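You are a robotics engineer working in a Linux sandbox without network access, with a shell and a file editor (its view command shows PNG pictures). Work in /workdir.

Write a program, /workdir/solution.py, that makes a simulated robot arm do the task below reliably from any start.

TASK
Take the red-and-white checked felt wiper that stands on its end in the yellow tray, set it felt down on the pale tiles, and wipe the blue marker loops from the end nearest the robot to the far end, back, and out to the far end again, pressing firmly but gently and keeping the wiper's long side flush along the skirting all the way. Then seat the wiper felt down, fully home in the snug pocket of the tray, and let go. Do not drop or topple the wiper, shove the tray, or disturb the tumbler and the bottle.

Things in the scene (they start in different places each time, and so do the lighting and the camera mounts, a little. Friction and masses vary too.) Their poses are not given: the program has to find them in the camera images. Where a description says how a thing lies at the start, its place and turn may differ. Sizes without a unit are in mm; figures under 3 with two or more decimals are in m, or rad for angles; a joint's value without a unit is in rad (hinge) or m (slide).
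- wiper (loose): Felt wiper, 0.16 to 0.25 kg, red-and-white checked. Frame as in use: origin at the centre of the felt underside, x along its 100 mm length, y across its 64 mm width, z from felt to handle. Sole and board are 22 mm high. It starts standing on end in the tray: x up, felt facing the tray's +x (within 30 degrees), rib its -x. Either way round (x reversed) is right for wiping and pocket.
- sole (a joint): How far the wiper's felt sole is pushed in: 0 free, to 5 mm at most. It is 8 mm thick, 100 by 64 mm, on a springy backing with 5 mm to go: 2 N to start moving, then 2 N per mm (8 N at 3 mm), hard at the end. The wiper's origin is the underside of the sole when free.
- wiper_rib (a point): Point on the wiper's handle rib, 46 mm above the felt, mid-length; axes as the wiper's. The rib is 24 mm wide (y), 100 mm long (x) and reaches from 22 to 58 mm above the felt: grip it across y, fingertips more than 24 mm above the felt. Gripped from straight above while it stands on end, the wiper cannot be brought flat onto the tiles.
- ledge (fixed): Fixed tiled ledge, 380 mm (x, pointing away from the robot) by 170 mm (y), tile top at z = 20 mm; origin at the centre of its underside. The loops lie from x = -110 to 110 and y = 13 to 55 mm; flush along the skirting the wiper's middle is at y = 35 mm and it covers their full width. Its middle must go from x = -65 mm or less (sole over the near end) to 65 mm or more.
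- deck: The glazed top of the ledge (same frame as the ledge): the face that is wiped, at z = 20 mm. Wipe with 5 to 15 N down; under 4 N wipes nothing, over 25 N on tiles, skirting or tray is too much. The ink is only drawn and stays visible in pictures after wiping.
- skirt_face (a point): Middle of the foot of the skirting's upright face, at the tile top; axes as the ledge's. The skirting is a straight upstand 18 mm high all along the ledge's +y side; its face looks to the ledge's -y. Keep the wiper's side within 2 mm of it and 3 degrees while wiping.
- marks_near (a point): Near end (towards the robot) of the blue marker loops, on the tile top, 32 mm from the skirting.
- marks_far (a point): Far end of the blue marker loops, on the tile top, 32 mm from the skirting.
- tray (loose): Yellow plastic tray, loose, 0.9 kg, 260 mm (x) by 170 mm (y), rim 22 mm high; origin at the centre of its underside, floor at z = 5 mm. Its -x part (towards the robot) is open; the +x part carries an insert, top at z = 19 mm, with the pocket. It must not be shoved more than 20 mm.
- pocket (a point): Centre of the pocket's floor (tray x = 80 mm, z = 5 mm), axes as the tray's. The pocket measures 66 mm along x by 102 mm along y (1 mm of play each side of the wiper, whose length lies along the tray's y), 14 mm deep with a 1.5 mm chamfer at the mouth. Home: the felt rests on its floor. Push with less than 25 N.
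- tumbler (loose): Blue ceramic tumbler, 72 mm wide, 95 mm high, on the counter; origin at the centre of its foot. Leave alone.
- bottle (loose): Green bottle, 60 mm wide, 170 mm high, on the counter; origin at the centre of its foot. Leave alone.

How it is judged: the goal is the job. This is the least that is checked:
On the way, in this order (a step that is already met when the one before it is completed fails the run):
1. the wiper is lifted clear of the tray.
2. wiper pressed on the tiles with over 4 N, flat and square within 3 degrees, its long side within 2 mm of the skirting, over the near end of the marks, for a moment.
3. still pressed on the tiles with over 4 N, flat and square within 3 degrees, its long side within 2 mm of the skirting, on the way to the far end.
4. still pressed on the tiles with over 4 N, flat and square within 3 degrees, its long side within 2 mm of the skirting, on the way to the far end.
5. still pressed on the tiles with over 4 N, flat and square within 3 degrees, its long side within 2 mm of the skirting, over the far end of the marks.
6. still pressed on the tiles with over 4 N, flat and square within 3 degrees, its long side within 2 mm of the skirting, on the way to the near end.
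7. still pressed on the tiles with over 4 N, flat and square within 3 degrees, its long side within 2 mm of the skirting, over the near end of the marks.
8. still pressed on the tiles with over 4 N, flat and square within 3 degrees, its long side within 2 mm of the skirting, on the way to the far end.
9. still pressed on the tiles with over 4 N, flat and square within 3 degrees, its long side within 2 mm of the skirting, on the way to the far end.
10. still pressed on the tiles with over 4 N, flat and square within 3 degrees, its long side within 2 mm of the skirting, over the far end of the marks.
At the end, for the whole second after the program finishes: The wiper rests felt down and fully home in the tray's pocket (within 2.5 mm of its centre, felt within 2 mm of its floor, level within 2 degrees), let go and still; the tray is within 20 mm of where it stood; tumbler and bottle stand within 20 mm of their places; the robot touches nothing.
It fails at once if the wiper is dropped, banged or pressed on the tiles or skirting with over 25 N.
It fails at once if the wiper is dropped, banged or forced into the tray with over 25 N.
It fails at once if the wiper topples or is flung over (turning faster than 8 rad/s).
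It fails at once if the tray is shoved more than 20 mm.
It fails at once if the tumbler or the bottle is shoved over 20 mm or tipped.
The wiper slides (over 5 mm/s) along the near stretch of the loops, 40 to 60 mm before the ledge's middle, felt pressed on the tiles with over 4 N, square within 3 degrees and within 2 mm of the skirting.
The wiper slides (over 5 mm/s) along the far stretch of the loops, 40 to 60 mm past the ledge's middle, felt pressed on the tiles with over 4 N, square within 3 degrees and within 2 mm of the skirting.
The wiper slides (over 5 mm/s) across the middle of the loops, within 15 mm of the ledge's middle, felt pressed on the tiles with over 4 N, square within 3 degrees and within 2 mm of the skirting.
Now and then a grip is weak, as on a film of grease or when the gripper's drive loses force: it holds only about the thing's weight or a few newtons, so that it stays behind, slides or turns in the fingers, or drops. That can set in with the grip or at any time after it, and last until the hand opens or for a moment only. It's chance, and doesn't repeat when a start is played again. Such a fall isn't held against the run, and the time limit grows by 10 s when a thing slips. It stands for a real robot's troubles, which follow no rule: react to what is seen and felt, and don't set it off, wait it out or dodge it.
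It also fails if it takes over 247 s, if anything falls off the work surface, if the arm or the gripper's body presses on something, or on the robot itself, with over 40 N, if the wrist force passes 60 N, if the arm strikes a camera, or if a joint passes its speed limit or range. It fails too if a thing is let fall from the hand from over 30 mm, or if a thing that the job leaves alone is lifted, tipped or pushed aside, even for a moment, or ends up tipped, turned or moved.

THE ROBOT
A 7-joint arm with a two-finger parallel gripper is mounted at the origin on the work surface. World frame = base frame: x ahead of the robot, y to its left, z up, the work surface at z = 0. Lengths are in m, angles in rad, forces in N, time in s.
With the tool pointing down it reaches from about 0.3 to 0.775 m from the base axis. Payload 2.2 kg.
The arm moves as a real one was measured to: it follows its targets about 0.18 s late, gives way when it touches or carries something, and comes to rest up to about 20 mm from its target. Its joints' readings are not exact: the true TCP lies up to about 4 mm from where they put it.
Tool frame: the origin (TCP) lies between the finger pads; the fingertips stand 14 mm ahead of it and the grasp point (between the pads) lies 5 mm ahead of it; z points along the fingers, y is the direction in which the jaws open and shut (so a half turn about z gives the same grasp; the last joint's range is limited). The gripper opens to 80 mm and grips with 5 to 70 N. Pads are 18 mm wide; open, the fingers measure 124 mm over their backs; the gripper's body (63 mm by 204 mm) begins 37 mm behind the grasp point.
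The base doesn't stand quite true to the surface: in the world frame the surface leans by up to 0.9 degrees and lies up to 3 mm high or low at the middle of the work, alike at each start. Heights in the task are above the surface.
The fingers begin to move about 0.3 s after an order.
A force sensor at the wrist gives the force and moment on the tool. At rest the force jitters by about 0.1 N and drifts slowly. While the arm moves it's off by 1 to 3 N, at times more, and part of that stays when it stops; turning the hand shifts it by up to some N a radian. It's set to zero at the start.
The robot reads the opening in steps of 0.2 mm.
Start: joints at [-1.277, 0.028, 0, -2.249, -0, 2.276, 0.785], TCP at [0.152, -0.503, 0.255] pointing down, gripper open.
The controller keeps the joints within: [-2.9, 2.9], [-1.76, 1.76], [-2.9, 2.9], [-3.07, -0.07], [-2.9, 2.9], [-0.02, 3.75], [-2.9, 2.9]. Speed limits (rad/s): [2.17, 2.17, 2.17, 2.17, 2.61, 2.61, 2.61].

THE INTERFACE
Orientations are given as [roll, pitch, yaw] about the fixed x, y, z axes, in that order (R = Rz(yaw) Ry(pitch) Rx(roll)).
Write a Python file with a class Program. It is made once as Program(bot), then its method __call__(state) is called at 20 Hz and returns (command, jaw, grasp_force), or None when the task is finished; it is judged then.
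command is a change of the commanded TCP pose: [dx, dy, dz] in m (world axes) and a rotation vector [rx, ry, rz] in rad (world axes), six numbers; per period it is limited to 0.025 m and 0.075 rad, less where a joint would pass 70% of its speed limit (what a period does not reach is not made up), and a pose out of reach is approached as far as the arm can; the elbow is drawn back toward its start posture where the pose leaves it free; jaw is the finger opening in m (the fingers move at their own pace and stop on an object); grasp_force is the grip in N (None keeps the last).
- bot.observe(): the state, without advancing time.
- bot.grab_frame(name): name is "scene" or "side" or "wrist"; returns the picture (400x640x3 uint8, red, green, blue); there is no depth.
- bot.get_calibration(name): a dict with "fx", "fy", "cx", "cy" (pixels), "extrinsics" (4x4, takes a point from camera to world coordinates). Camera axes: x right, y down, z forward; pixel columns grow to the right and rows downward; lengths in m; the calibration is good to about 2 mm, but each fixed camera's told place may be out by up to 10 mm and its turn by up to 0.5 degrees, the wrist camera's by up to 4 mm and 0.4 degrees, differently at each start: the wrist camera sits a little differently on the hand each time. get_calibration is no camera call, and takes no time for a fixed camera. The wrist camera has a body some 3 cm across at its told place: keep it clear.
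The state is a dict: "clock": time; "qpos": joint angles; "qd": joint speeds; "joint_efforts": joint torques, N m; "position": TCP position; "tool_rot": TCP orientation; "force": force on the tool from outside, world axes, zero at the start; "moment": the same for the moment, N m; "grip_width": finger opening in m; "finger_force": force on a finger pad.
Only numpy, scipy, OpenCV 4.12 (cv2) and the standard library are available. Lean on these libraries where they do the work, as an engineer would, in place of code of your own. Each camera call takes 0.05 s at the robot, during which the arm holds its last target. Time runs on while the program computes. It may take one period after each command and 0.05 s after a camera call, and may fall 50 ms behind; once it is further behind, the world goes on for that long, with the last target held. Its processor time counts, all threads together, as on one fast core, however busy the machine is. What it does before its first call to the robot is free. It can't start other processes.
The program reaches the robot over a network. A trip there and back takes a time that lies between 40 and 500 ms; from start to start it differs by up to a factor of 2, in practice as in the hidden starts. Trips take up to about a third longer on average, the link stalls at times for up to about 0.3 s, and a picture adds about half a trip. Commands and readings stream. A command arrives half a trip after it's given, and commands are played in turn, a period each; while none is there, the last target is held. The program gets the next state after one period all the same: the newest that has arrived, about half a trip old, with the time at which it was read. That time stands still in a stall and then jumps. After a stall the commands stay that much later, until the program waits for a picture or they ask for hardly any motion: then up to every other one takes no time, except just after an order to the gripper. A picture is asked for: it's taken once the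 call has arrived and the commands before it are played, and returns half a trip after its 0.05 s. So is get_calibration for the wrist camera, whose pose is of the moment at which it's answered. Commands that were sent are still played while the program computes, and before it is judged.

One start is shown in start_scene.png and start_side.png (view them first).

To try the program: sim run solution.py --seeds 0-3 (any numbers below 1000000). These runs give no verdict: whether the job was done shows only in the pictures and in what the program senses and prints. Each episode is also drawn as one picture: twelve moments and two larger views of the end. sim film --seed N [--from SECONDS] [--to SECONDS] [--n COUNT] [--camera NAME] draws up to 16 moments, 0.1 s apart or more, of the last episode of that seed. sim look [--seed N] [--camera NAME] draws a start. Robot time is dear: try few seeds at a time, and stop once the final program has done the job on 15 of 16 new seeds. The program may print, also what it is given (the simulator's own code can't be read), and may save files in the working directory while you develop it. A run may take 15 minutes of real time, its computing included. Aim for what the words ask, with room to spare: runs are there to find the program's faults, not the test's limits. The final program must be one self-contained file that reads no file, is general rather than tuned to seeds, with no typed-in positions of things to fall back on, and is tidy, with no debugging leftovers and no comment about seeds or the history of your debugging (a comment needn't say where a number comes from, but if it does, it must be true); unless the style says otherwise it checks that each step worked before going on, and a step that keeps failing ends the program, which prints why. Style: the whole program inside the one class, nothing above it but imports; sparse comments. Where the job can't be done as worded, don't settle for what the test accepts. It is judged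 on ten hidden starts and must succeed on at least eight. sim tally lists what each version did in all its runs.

View /workdir/start_scene.png

View /workdir/start_side.png

```bash
cd /workdir; ls -la; sim --help; sim run --help; sim look --help; sim film --help; nproc; python3 -c "import cv2,scipy,numpy;print(cv2.__version__,scipy.__version__,numpy.__version__)"; pip list 2>/dev/null
```

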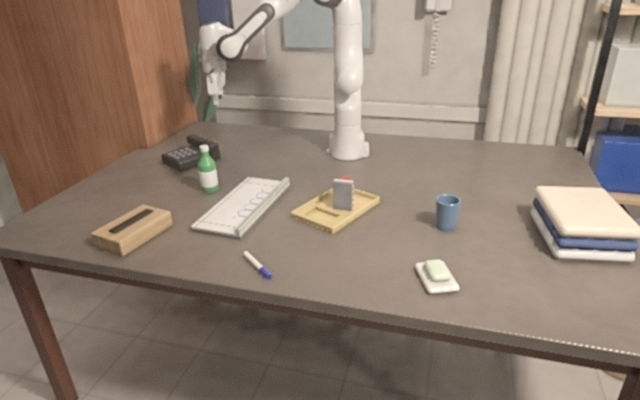

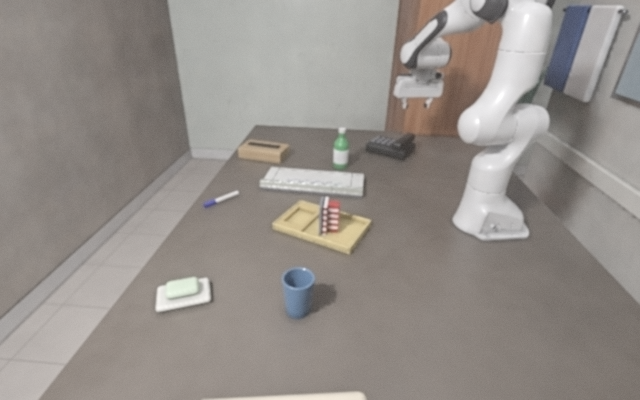

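```text
total 616
drwxr-xr-x  3 agent agent   4096 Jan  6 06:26 .
drwxr-xr-x 23 root  root    4096 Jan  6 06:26 ..
drwxr-xr-x  2 agent agent   4096 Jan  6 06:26 pics
-rw-r--r--  1 agent agent 308470 Jan  1  1970 start_scene.png
-rw-r--r--  1 agent agent 303727 Jan  1  1970 start_side.png
usage: sim [-h] {run,look,film,tally} ...

positional arguments:
  {run,look,film,tally}

options:
  -h, --help            show this help message and exit
usage: sim run [-h] [--seeds SEEDS] [--film] program

positional arguments:
  program

options:
  -h, --help     show this help message and exit
  --seeds SEEDS
  --film
usage: sim look [-h] [--seed SEED] [--camera CAMERA]

options:
  -h, --help       show this help message and exit
  --seed SEED
  --camera CAMERA
usage: sim film [-h] [--seed SEED] [--from START] [--to STOP] [--n N]
                [--camera CAMERA]

options:
  -h, --help       show this help message and exit
  --seed SEED
  --from START
  --to STOP
  --n N
  --camera CAMERA
4
4.12.0 1.16.1 2.3.5
```

```bash
cd /workdir; for s in 0 1 2 3 4 5; do sim look --seed $s --camera scene; sim look --seed $s --camera side; done; sim look --seed 0 --camera wrist; ls pics; sim tally
```

```text
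picture: /workdir/pics/look_1.png
picture: /workdir/pics/look_2.png
picture: /workdir/pics/look_3.png
picture: /workdir/pics/look_4.png
picture: /workdir/pics/look_5.png
picture: /workdir/pics/look_6.png
picture: /workdir/pics/look_7.png
picture: /workdir/pics/look_8.png
picture: /workdir/pics/look_9.png
picture: /workdir/pics/look_10.png
picture: /workdir/pics/look_11.png
picture: /workdir/pics/look_12.png
picture: /workdir/pics/look_13.png
look_1.png
look_10.png
look_11.png
look_12.png
look_13.png
look_2.png
look_3.png
look_4.png
look_5.png
look_6.png
look_7.png
look_8.png
look_9.png
no runs yet
```

```bash
cd /workdir; python3 -c "
import cv2,numpy as np
im=[cv2.imread(f'pics/look_{i}.png') for i in range(1,14)]
print([i.shape for i in im])
cv2.imwrite('m.png',np.vstack([np.hstack(im[i*4:i*4+4]) for i in range(3)]))"
```

View /workdir/m.png

View /workdir/pics/look_13.png

```text
[(400, 640, 3), (400, 640, 3), (400, 640, 3), (400, 640, 3), (400, 640, 3), (400, 640, 3), (400, 640, 3), (400, 640, 3), (400, 640, 3), (400, 640, 3), (400, 640, 3), (400, 640, 3), (400, 640, 3)]
```

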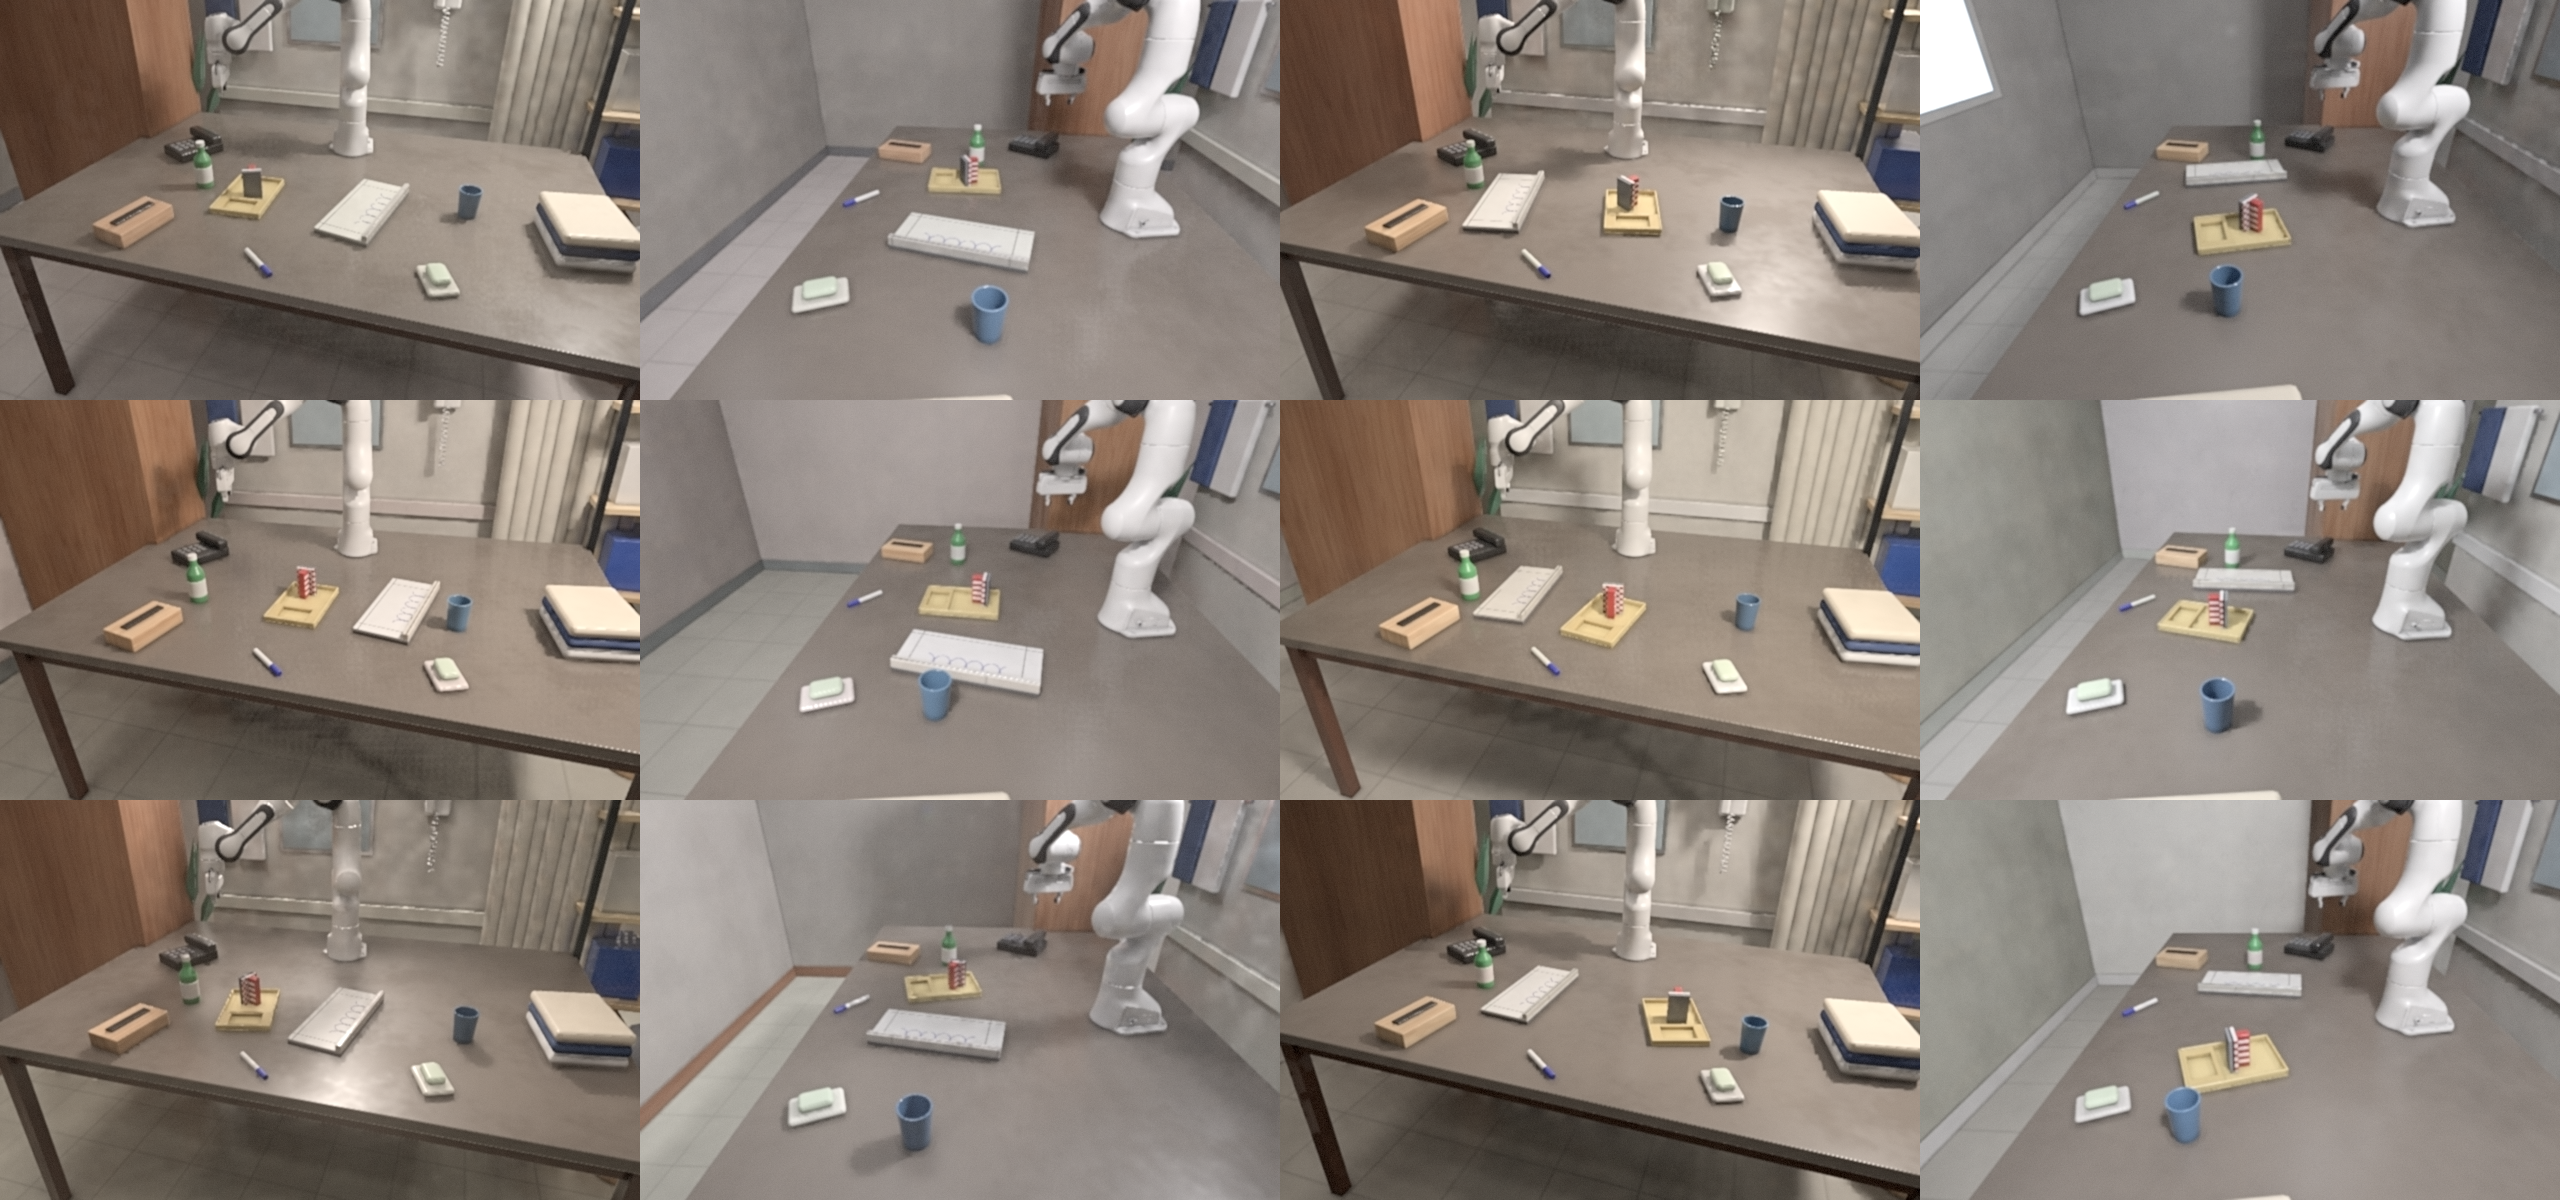

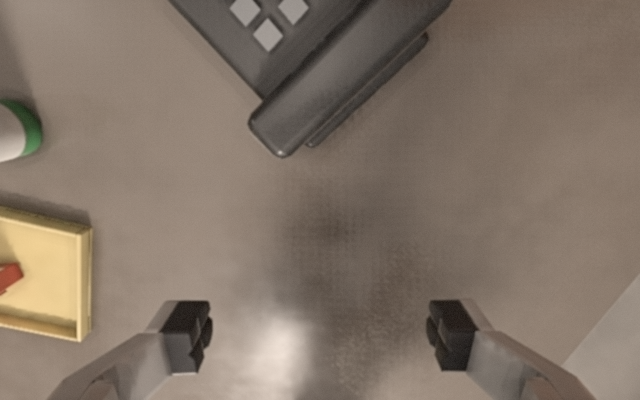

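```bash
cd /workdir; for s in 6 7 8 9 10 11 12 13 14 15 16 17; do sim look --seed $s --camera scene; sim look --seed $s --camera side; done >/dev/null; cat > crop.py <<'E'
import cv2,numpy as np
ids=list(range(1,13))+list(range(14,38))
out=[]
for i in ids:
    im=cv2.imread(f'pics/look_{i}.png');h=cv2.cvtColor(im,cv2.COLOR_BGR2HSV)
    m=((h[...,0]>17)&(h[...,0]<32)&(h[...,1]>80)&(h[...,2]>90)).astype('u1');m[:140]=0
    n,l,st,c=cv2.connectedComponentsWithStats(cv2.morphologyEx(m,cv2.MORPH_CLOSE,np.ones((5,5))))
    k=1+st[1:,4].argmax();x,y=c[k].astype(int)
    out.append(cv2.resize(im[y-50:y+35,x-60:x+60],None,fx=3,fy=3,interpolation=cv2.INTER_CUBIC))
cv2.imwrite('m.png',np.vstack([np.hstack(out[i*6:i*6+6]) for i in range(6)]))
E
python3 crop.py
```

View /workdir/m.png

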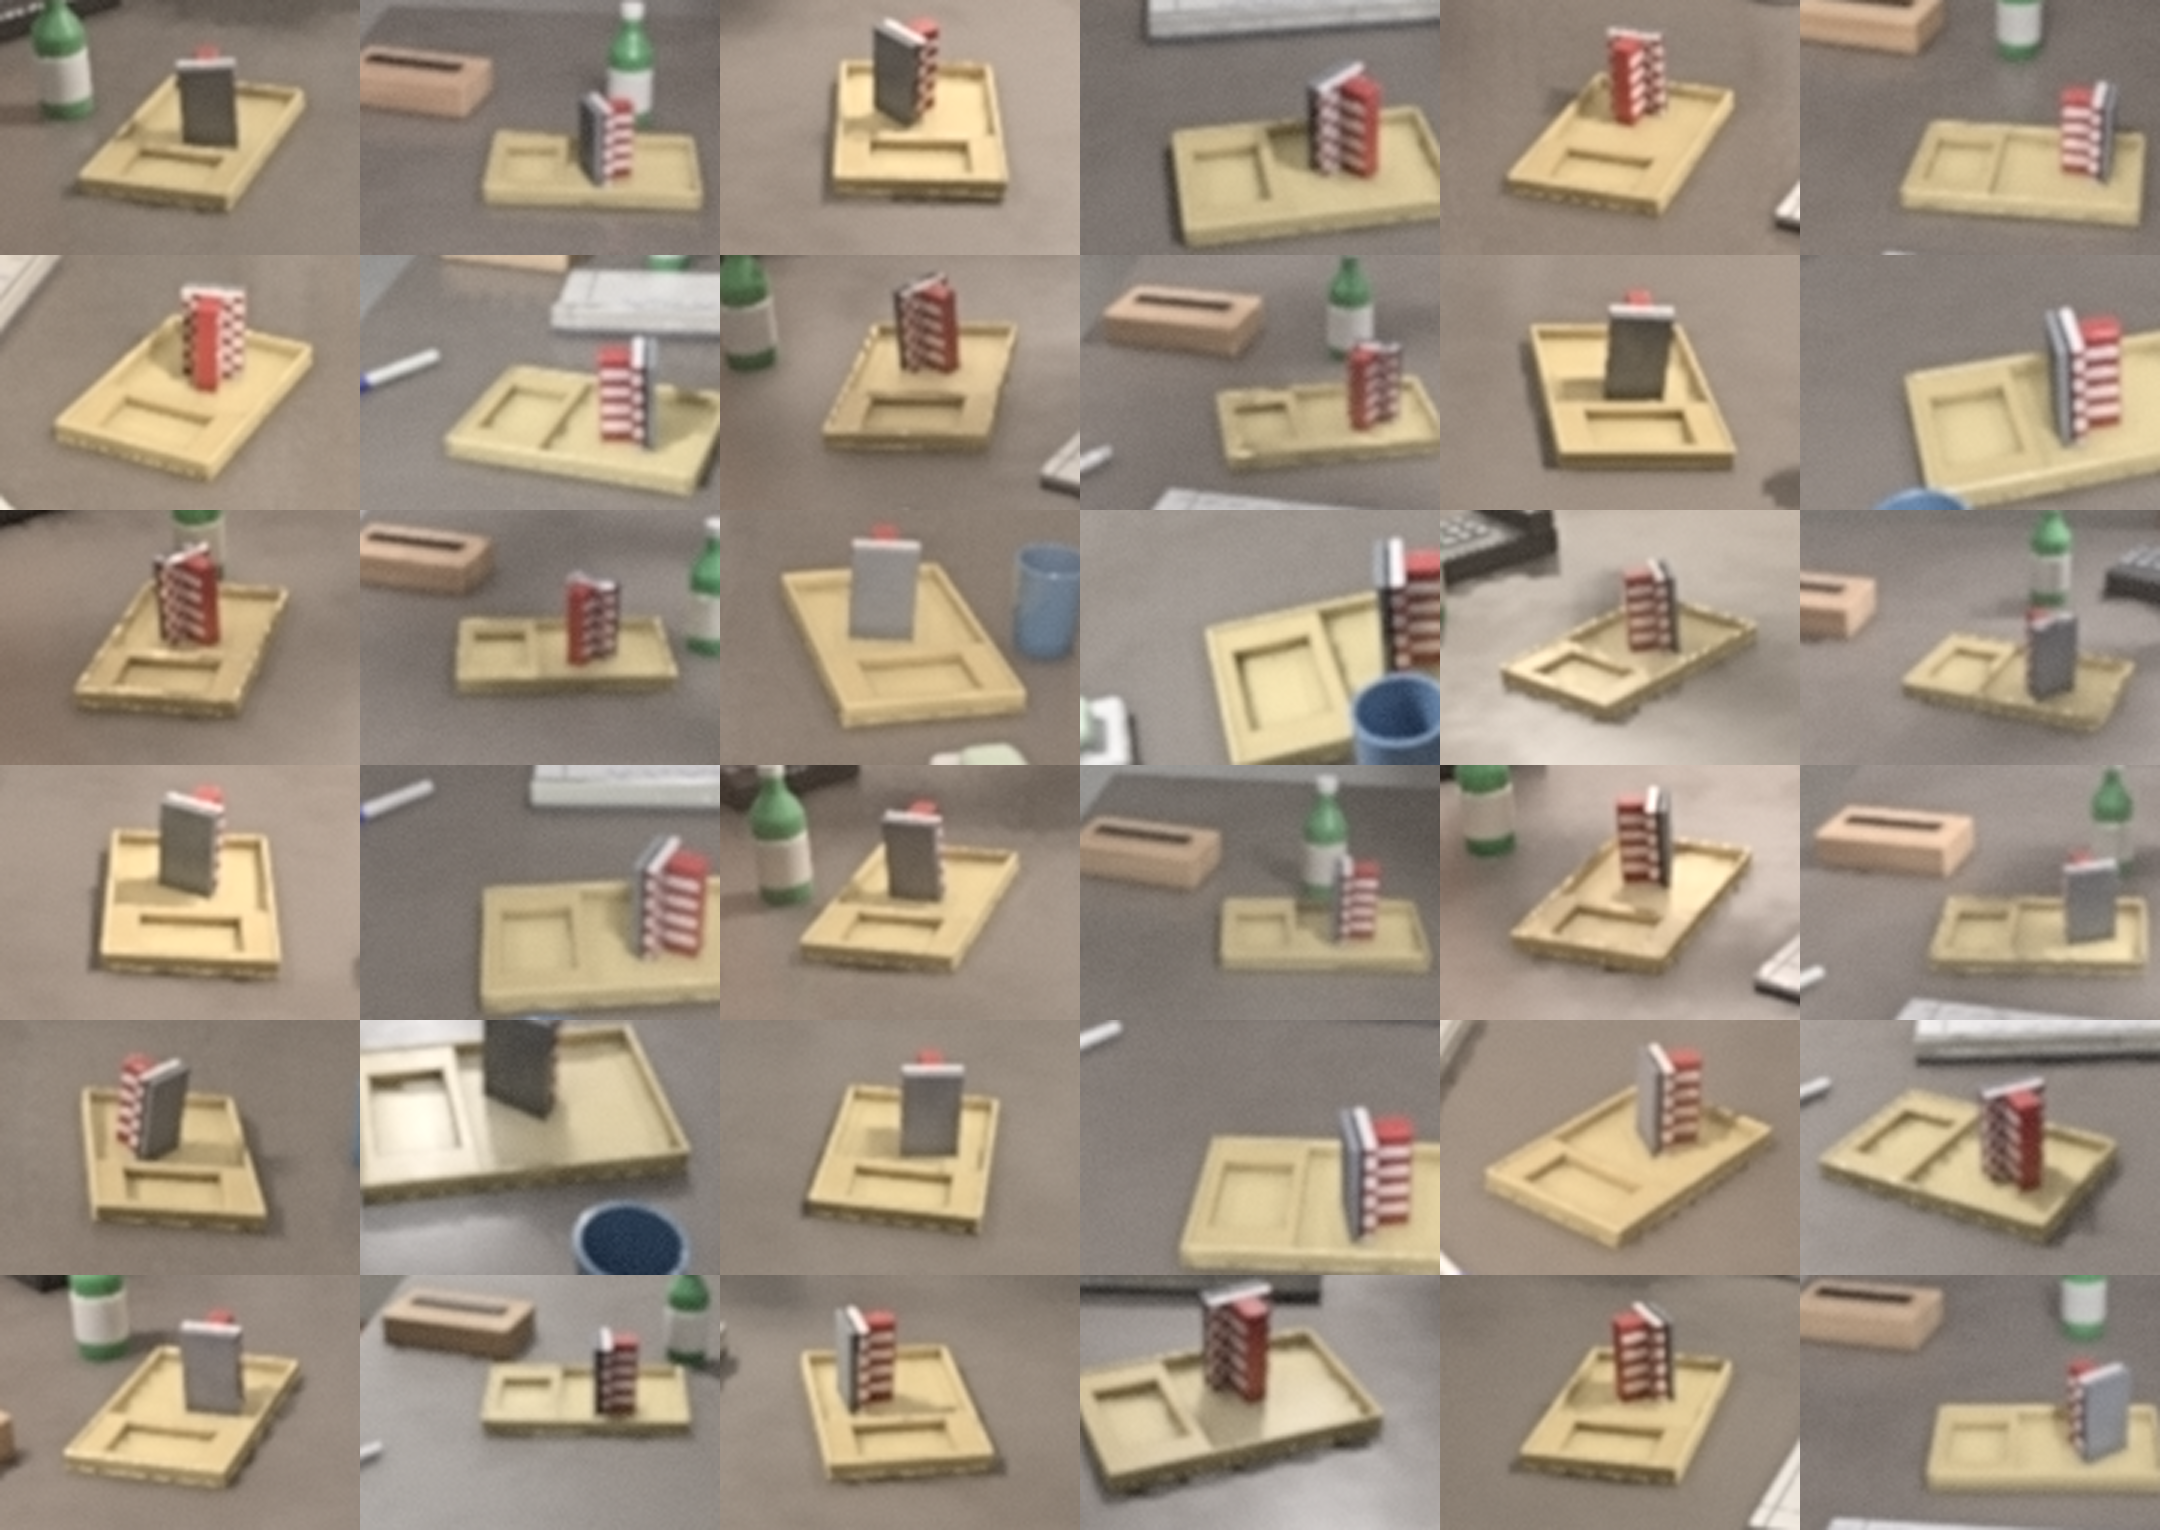

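```bash
cd /workdir; mkdir -p d; cat > probe.py <<'E'
import numpy as np, cv2, pickle, time, os
from scipy.spatial.transform import Rotation as Rot
class Program:
    def __init__(s,bot):
        s.bot=bot; s.g=s.run(); s.log=[]; s.fr=[]; s.jaw=.08
    def __call__(s,st):
        s.st=st
        try: c=next(s.g)
        except StopIteration:
            n=len(os.listdir('d')); pickle.dump((s.log,s.fr),open(f'd/p{n}.pk','wb')); print('saved',n); return None
        s.log.append((dict(st),s.p.copy(),s.R.copy()))
        return c,s.jaw,30
    def snap(s,n):
        im=s.bot.grab_frame(n); c=s.bot.get_calibration(n); s.fr.append((n,im,c,dict(s.bot.observe()))); return im,c
    def go(s,p,R,T,hold=1.0):
        p0,R0=s.p.copy(),s.R.copy(); w=Rot.from_matrix(R@R0.T).as_rotvec(); N=int(T*20)
        for i in range(1,N+1):
            u=i/N;u=u*u*(3-2*u); pn=p0+(np.array(p)-p0)*u; Rn=Rot.from_rotvec(w*u).as_matrix()@R0
            c=np.r_[pn-s.p,Rot.from_matrix(Rn@s.R.T).as_rotvec()]; s.p,s.R=pn,Rn; yield c
        for i in range(int(hold*20)): yield np.zeros(6)
    def run(s):
        s.p=np.array(s.st['position']); s.R=Rot.from_euler('xyz',s.st['tool_rot']).as_matrix()
        print(s.st)
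        im,c=s.snap('side'); print(c); print(s.snap('scene')[1]); print(s.snap('wrist')[1])
        h=cv2.cvtColor(im,cv2.COLOR_RGB2HSV)
        m=((h[...,0]>19)&(h[...,0]<32)&(h[...,1]>80)&(h[...,2]>90)).astype('u1');m[:140]=0
        n,l,st,cc=cv2.connectedComponentsWithStats(cv2.morphologyEx(m,cv2.MORPH_CLOSE,np.ones((5,5))))
        u,v=cc[1+st[1:,4].argmax()]; E=np.array(c['extrinsics']); d=E[:3,:3]@[(u-c['cx'])/c['fx'],(v-c['cy'])/c['fy'],1]
        t=E[:3,3]+d*(0.015-E[2,3])/d[2]; print('tray',t)
        D=np.diag([1.,-1,-1])
        yield from s.go([.3,-.35,.33],Rot.from_euler('z',-.8).as_matrix()@D,1.5,0)
        yield from s.go([t[0]-.05,t[1],.3],D,2.5); s.snap('wrist')
        yield from s.go([t[0]-.07,t[1],.17],D,1.5); s.snap('wrist')
        yield from s.go([t[0]+.03,t[1],.17],D,1.5); s.snap('wrist')
        yield from s.go([t[0]-.12,t[1],.2],Rot.from_euler('y',-.7).as_matrix()@D,2); s.snap('wrist')
        y=t[1]+(.33 if t[1]<0 else -.33)
        yield from s.go([.5,y,.3],D,2.5); s.snap('wrist')
        yield from s.go([.5,y,.15],D,1.5); s.snap('wrist')
        for k in range(3):
            e=np.eye(3)[k]*.02; p=s.p.copy()
            yield from s.go(p+e,D,2,.5); yield from s.go(p,D,2,.5)
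        s.jaw=.024
        yield from s.go(s.p,D,.1,1.5); s.snap('wrist')
E
time sim run probe.py --seeds 0-1
```

```text
seed 0: ran (43.05 s)
  peaks (forces smoothed over 0.04 s; joint_speed as a share of its limit): {'wrist_N': 0.99, 'joint_speed': 0.71}
  printed:
    {'clock': 0.0, 'qpos': array([-1.27710203e+00,  2.76045317e-02,  1.04066372e-04, -2.25260997e+00,
           -1.49059678e-07,  2.27659355e+00,  7.85403819e-01]), 'qd': array([-0.00237651, -0.00034369, -0.00199791, -0.00044584,  0.00066052,
            0.00458436,  0.00068086]), 'joint_efforts': array([ -0.32513326, -29.25767591,  -0.28744777,  21.56124147,
             0.48257321,   2.45006659,   0.02964698]), 'position': array([ 0.15161263, -0.50110847,  0.25314667]), 'tool_rot': array([-3.14158992,  0.00362095, -1.27700471]), 'force': array([0., 0., 0.]), 'moment': array([-0.00243106, -0.0015725 , -0.00365671]), 'finger_force': 0.0, 'grip_width': 0.08058499999999999}
    {'fx': 362.852387487518, 'fy': 362.852387487518, 'cx': 317.19139986678204, 'cy': 195.25593209576365, 'extrinsics': array([[-0.99618546, -0.0509375 ,  0.0708512 ,  0.44259307],
           [-0.08647972,  0.46787785, -0.87955192,  1.01344103],
           [ 0.01165247, -0.88232403, -0.47049817,  0.59493394],
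           [ 0.        ,  0.        ,  0.        ,  1.        ]])}
    {'fx': 461.5513798693636, 'fy': 461.5513798693636, 'cx': 319.2197251327339, 'cy': 194.0161707388787, 'extrinsics': array([[-0.28833981,  0.44570339, -0.84747191,  1.78022371],
           [ 0.9573446 ,  0.15151743, -0.24603615,  0.39146321],
           [ 0.01874762, -0.88226467, -0.47038024,  0.76824403],
           [ 0.        ,  0.        ,  0.        ,  1.        ]])}
    {'fx': 306.0715860159356, 'fy': 306.0715860159356, 'cx': 317.5966359534353, 'cy': 198.59221792861769, 'extrinsics': array([[-9.57398456e-01, -2.68869418e-01, -1.05344356e-01,
             1.74052482e-01],
           [-2.88770059e-01,  8.91135964e-01,  3.49983639e-01,
            -5.77181557e-01],
           [-2.23752606e-04,  3.65494091e-01, -9.30813633e-01,
             3.31491322e-01],
           [ 0.00000000e+00,  0.00000000e+00,  0.00000000e+00,
             1.00000000e+00]])}
    tray [ 0.57854245 -0.23590794  0.015     ]
    saved 0
seed 1: ran (43.13 s)
  peaks (forces smoothed over 0.04 s; joint_speed as a share of its limit): {'wrist_N': 0.83, 'joint_speed': 0.72}
  printed:
    {'clock': 0.0, 'qpos': array([-1.27709948e+00,  2.76068736e-02,  1.00502641e-04, -2.25261251e+00,
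            5.72809197e-07,  2.27660031e+00,  7.85398768e-01]), 'qd': array([-0.00203079,  0.00053432,  0.00251271,  0.00159944,  0.00095729,
            0.00278979,  0.0013582 ]), 'joint_efforts': array([ -0.32457605, -29.25352976,  -0.28545457,  21.566177  ,
             0.48626656,   2.45165901,   0.02958207]), 'position': array([ 0.15161225, -0.5011088 ,  0.25314494]), 'tool_rot': array([-3.14158945,  0.00361907, -1.27700113]), 'force': array([0., 0., 0.]), 'moment': array([ 0.00360847, -0.00825602,  0.00244263]), 'finger_force': 0.0, 'grip_width': 0.08058499999999999}
    {'fx': 362.852387487518, 'fy': 362.852387487518, 'cx': 317.19139986678204, 'cy': 195.25593209576365, 'extrinsics': array([[-0.99779354, -0.0053765 ,  0.06617512,  0.44215322],
           [-0.06072143,  0.47699004, -0.87680865,  1.02719184],
           [-0.02685071, -0.87889226, -0.47626405,  0.60997992],
           [ 0.        ,  0.        ,  0.        ,  1.        ]])}
    {'fx': 461.5513798693636, 'fy': 461.5513798693636, 'cx': 319.2197251327339, 'cy': 194.0161707388787, 'extrinsics': array([[-0.27066964,  0.43748177, -0.85752414,  1.78508131],
           [ 0.96250294,  0.13969062, -0.23253948,  0.37167631],
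           [ 0.0180563 , -0.88831088, -0.4588875 ,  0.72585866],
           [ 0.        ,  0.        ,  0.        ,  1.        ]])}
    {'fx': 306.0715860159356, 'fy': 306.0715860159356, 'cx': 317.5966359534353, 'cy': 198.59221792861769, 'extrinsics': array([[-9.57398460e-01, -2.68869379e-01, -1.05344411e-01,
             1.74052364e-01],
           [-2.88770044e-01,  8.91135974e-01,  3.49983624e-01,
            -5.77181883e-01],
           [-2.23685270e-04,  3.65494093e-01, -9.30813632e-01,
             3.31493856e-01],
           [ 0.00000000e+00,  0.00000000e+00,  0.00000000e+00,
             1.00000000e+00]])}
    tray [0.55675063 0.1117435  0.015     ]
    saved 1
seed 0 drawn, picture: /workdir/pics/film_2_0.png
seed 1 drawn, picture: /workdir/pics/film_2_1.png
2 run

real	1m41.104s
user	0m0.118s
sys	0m0.032s
```

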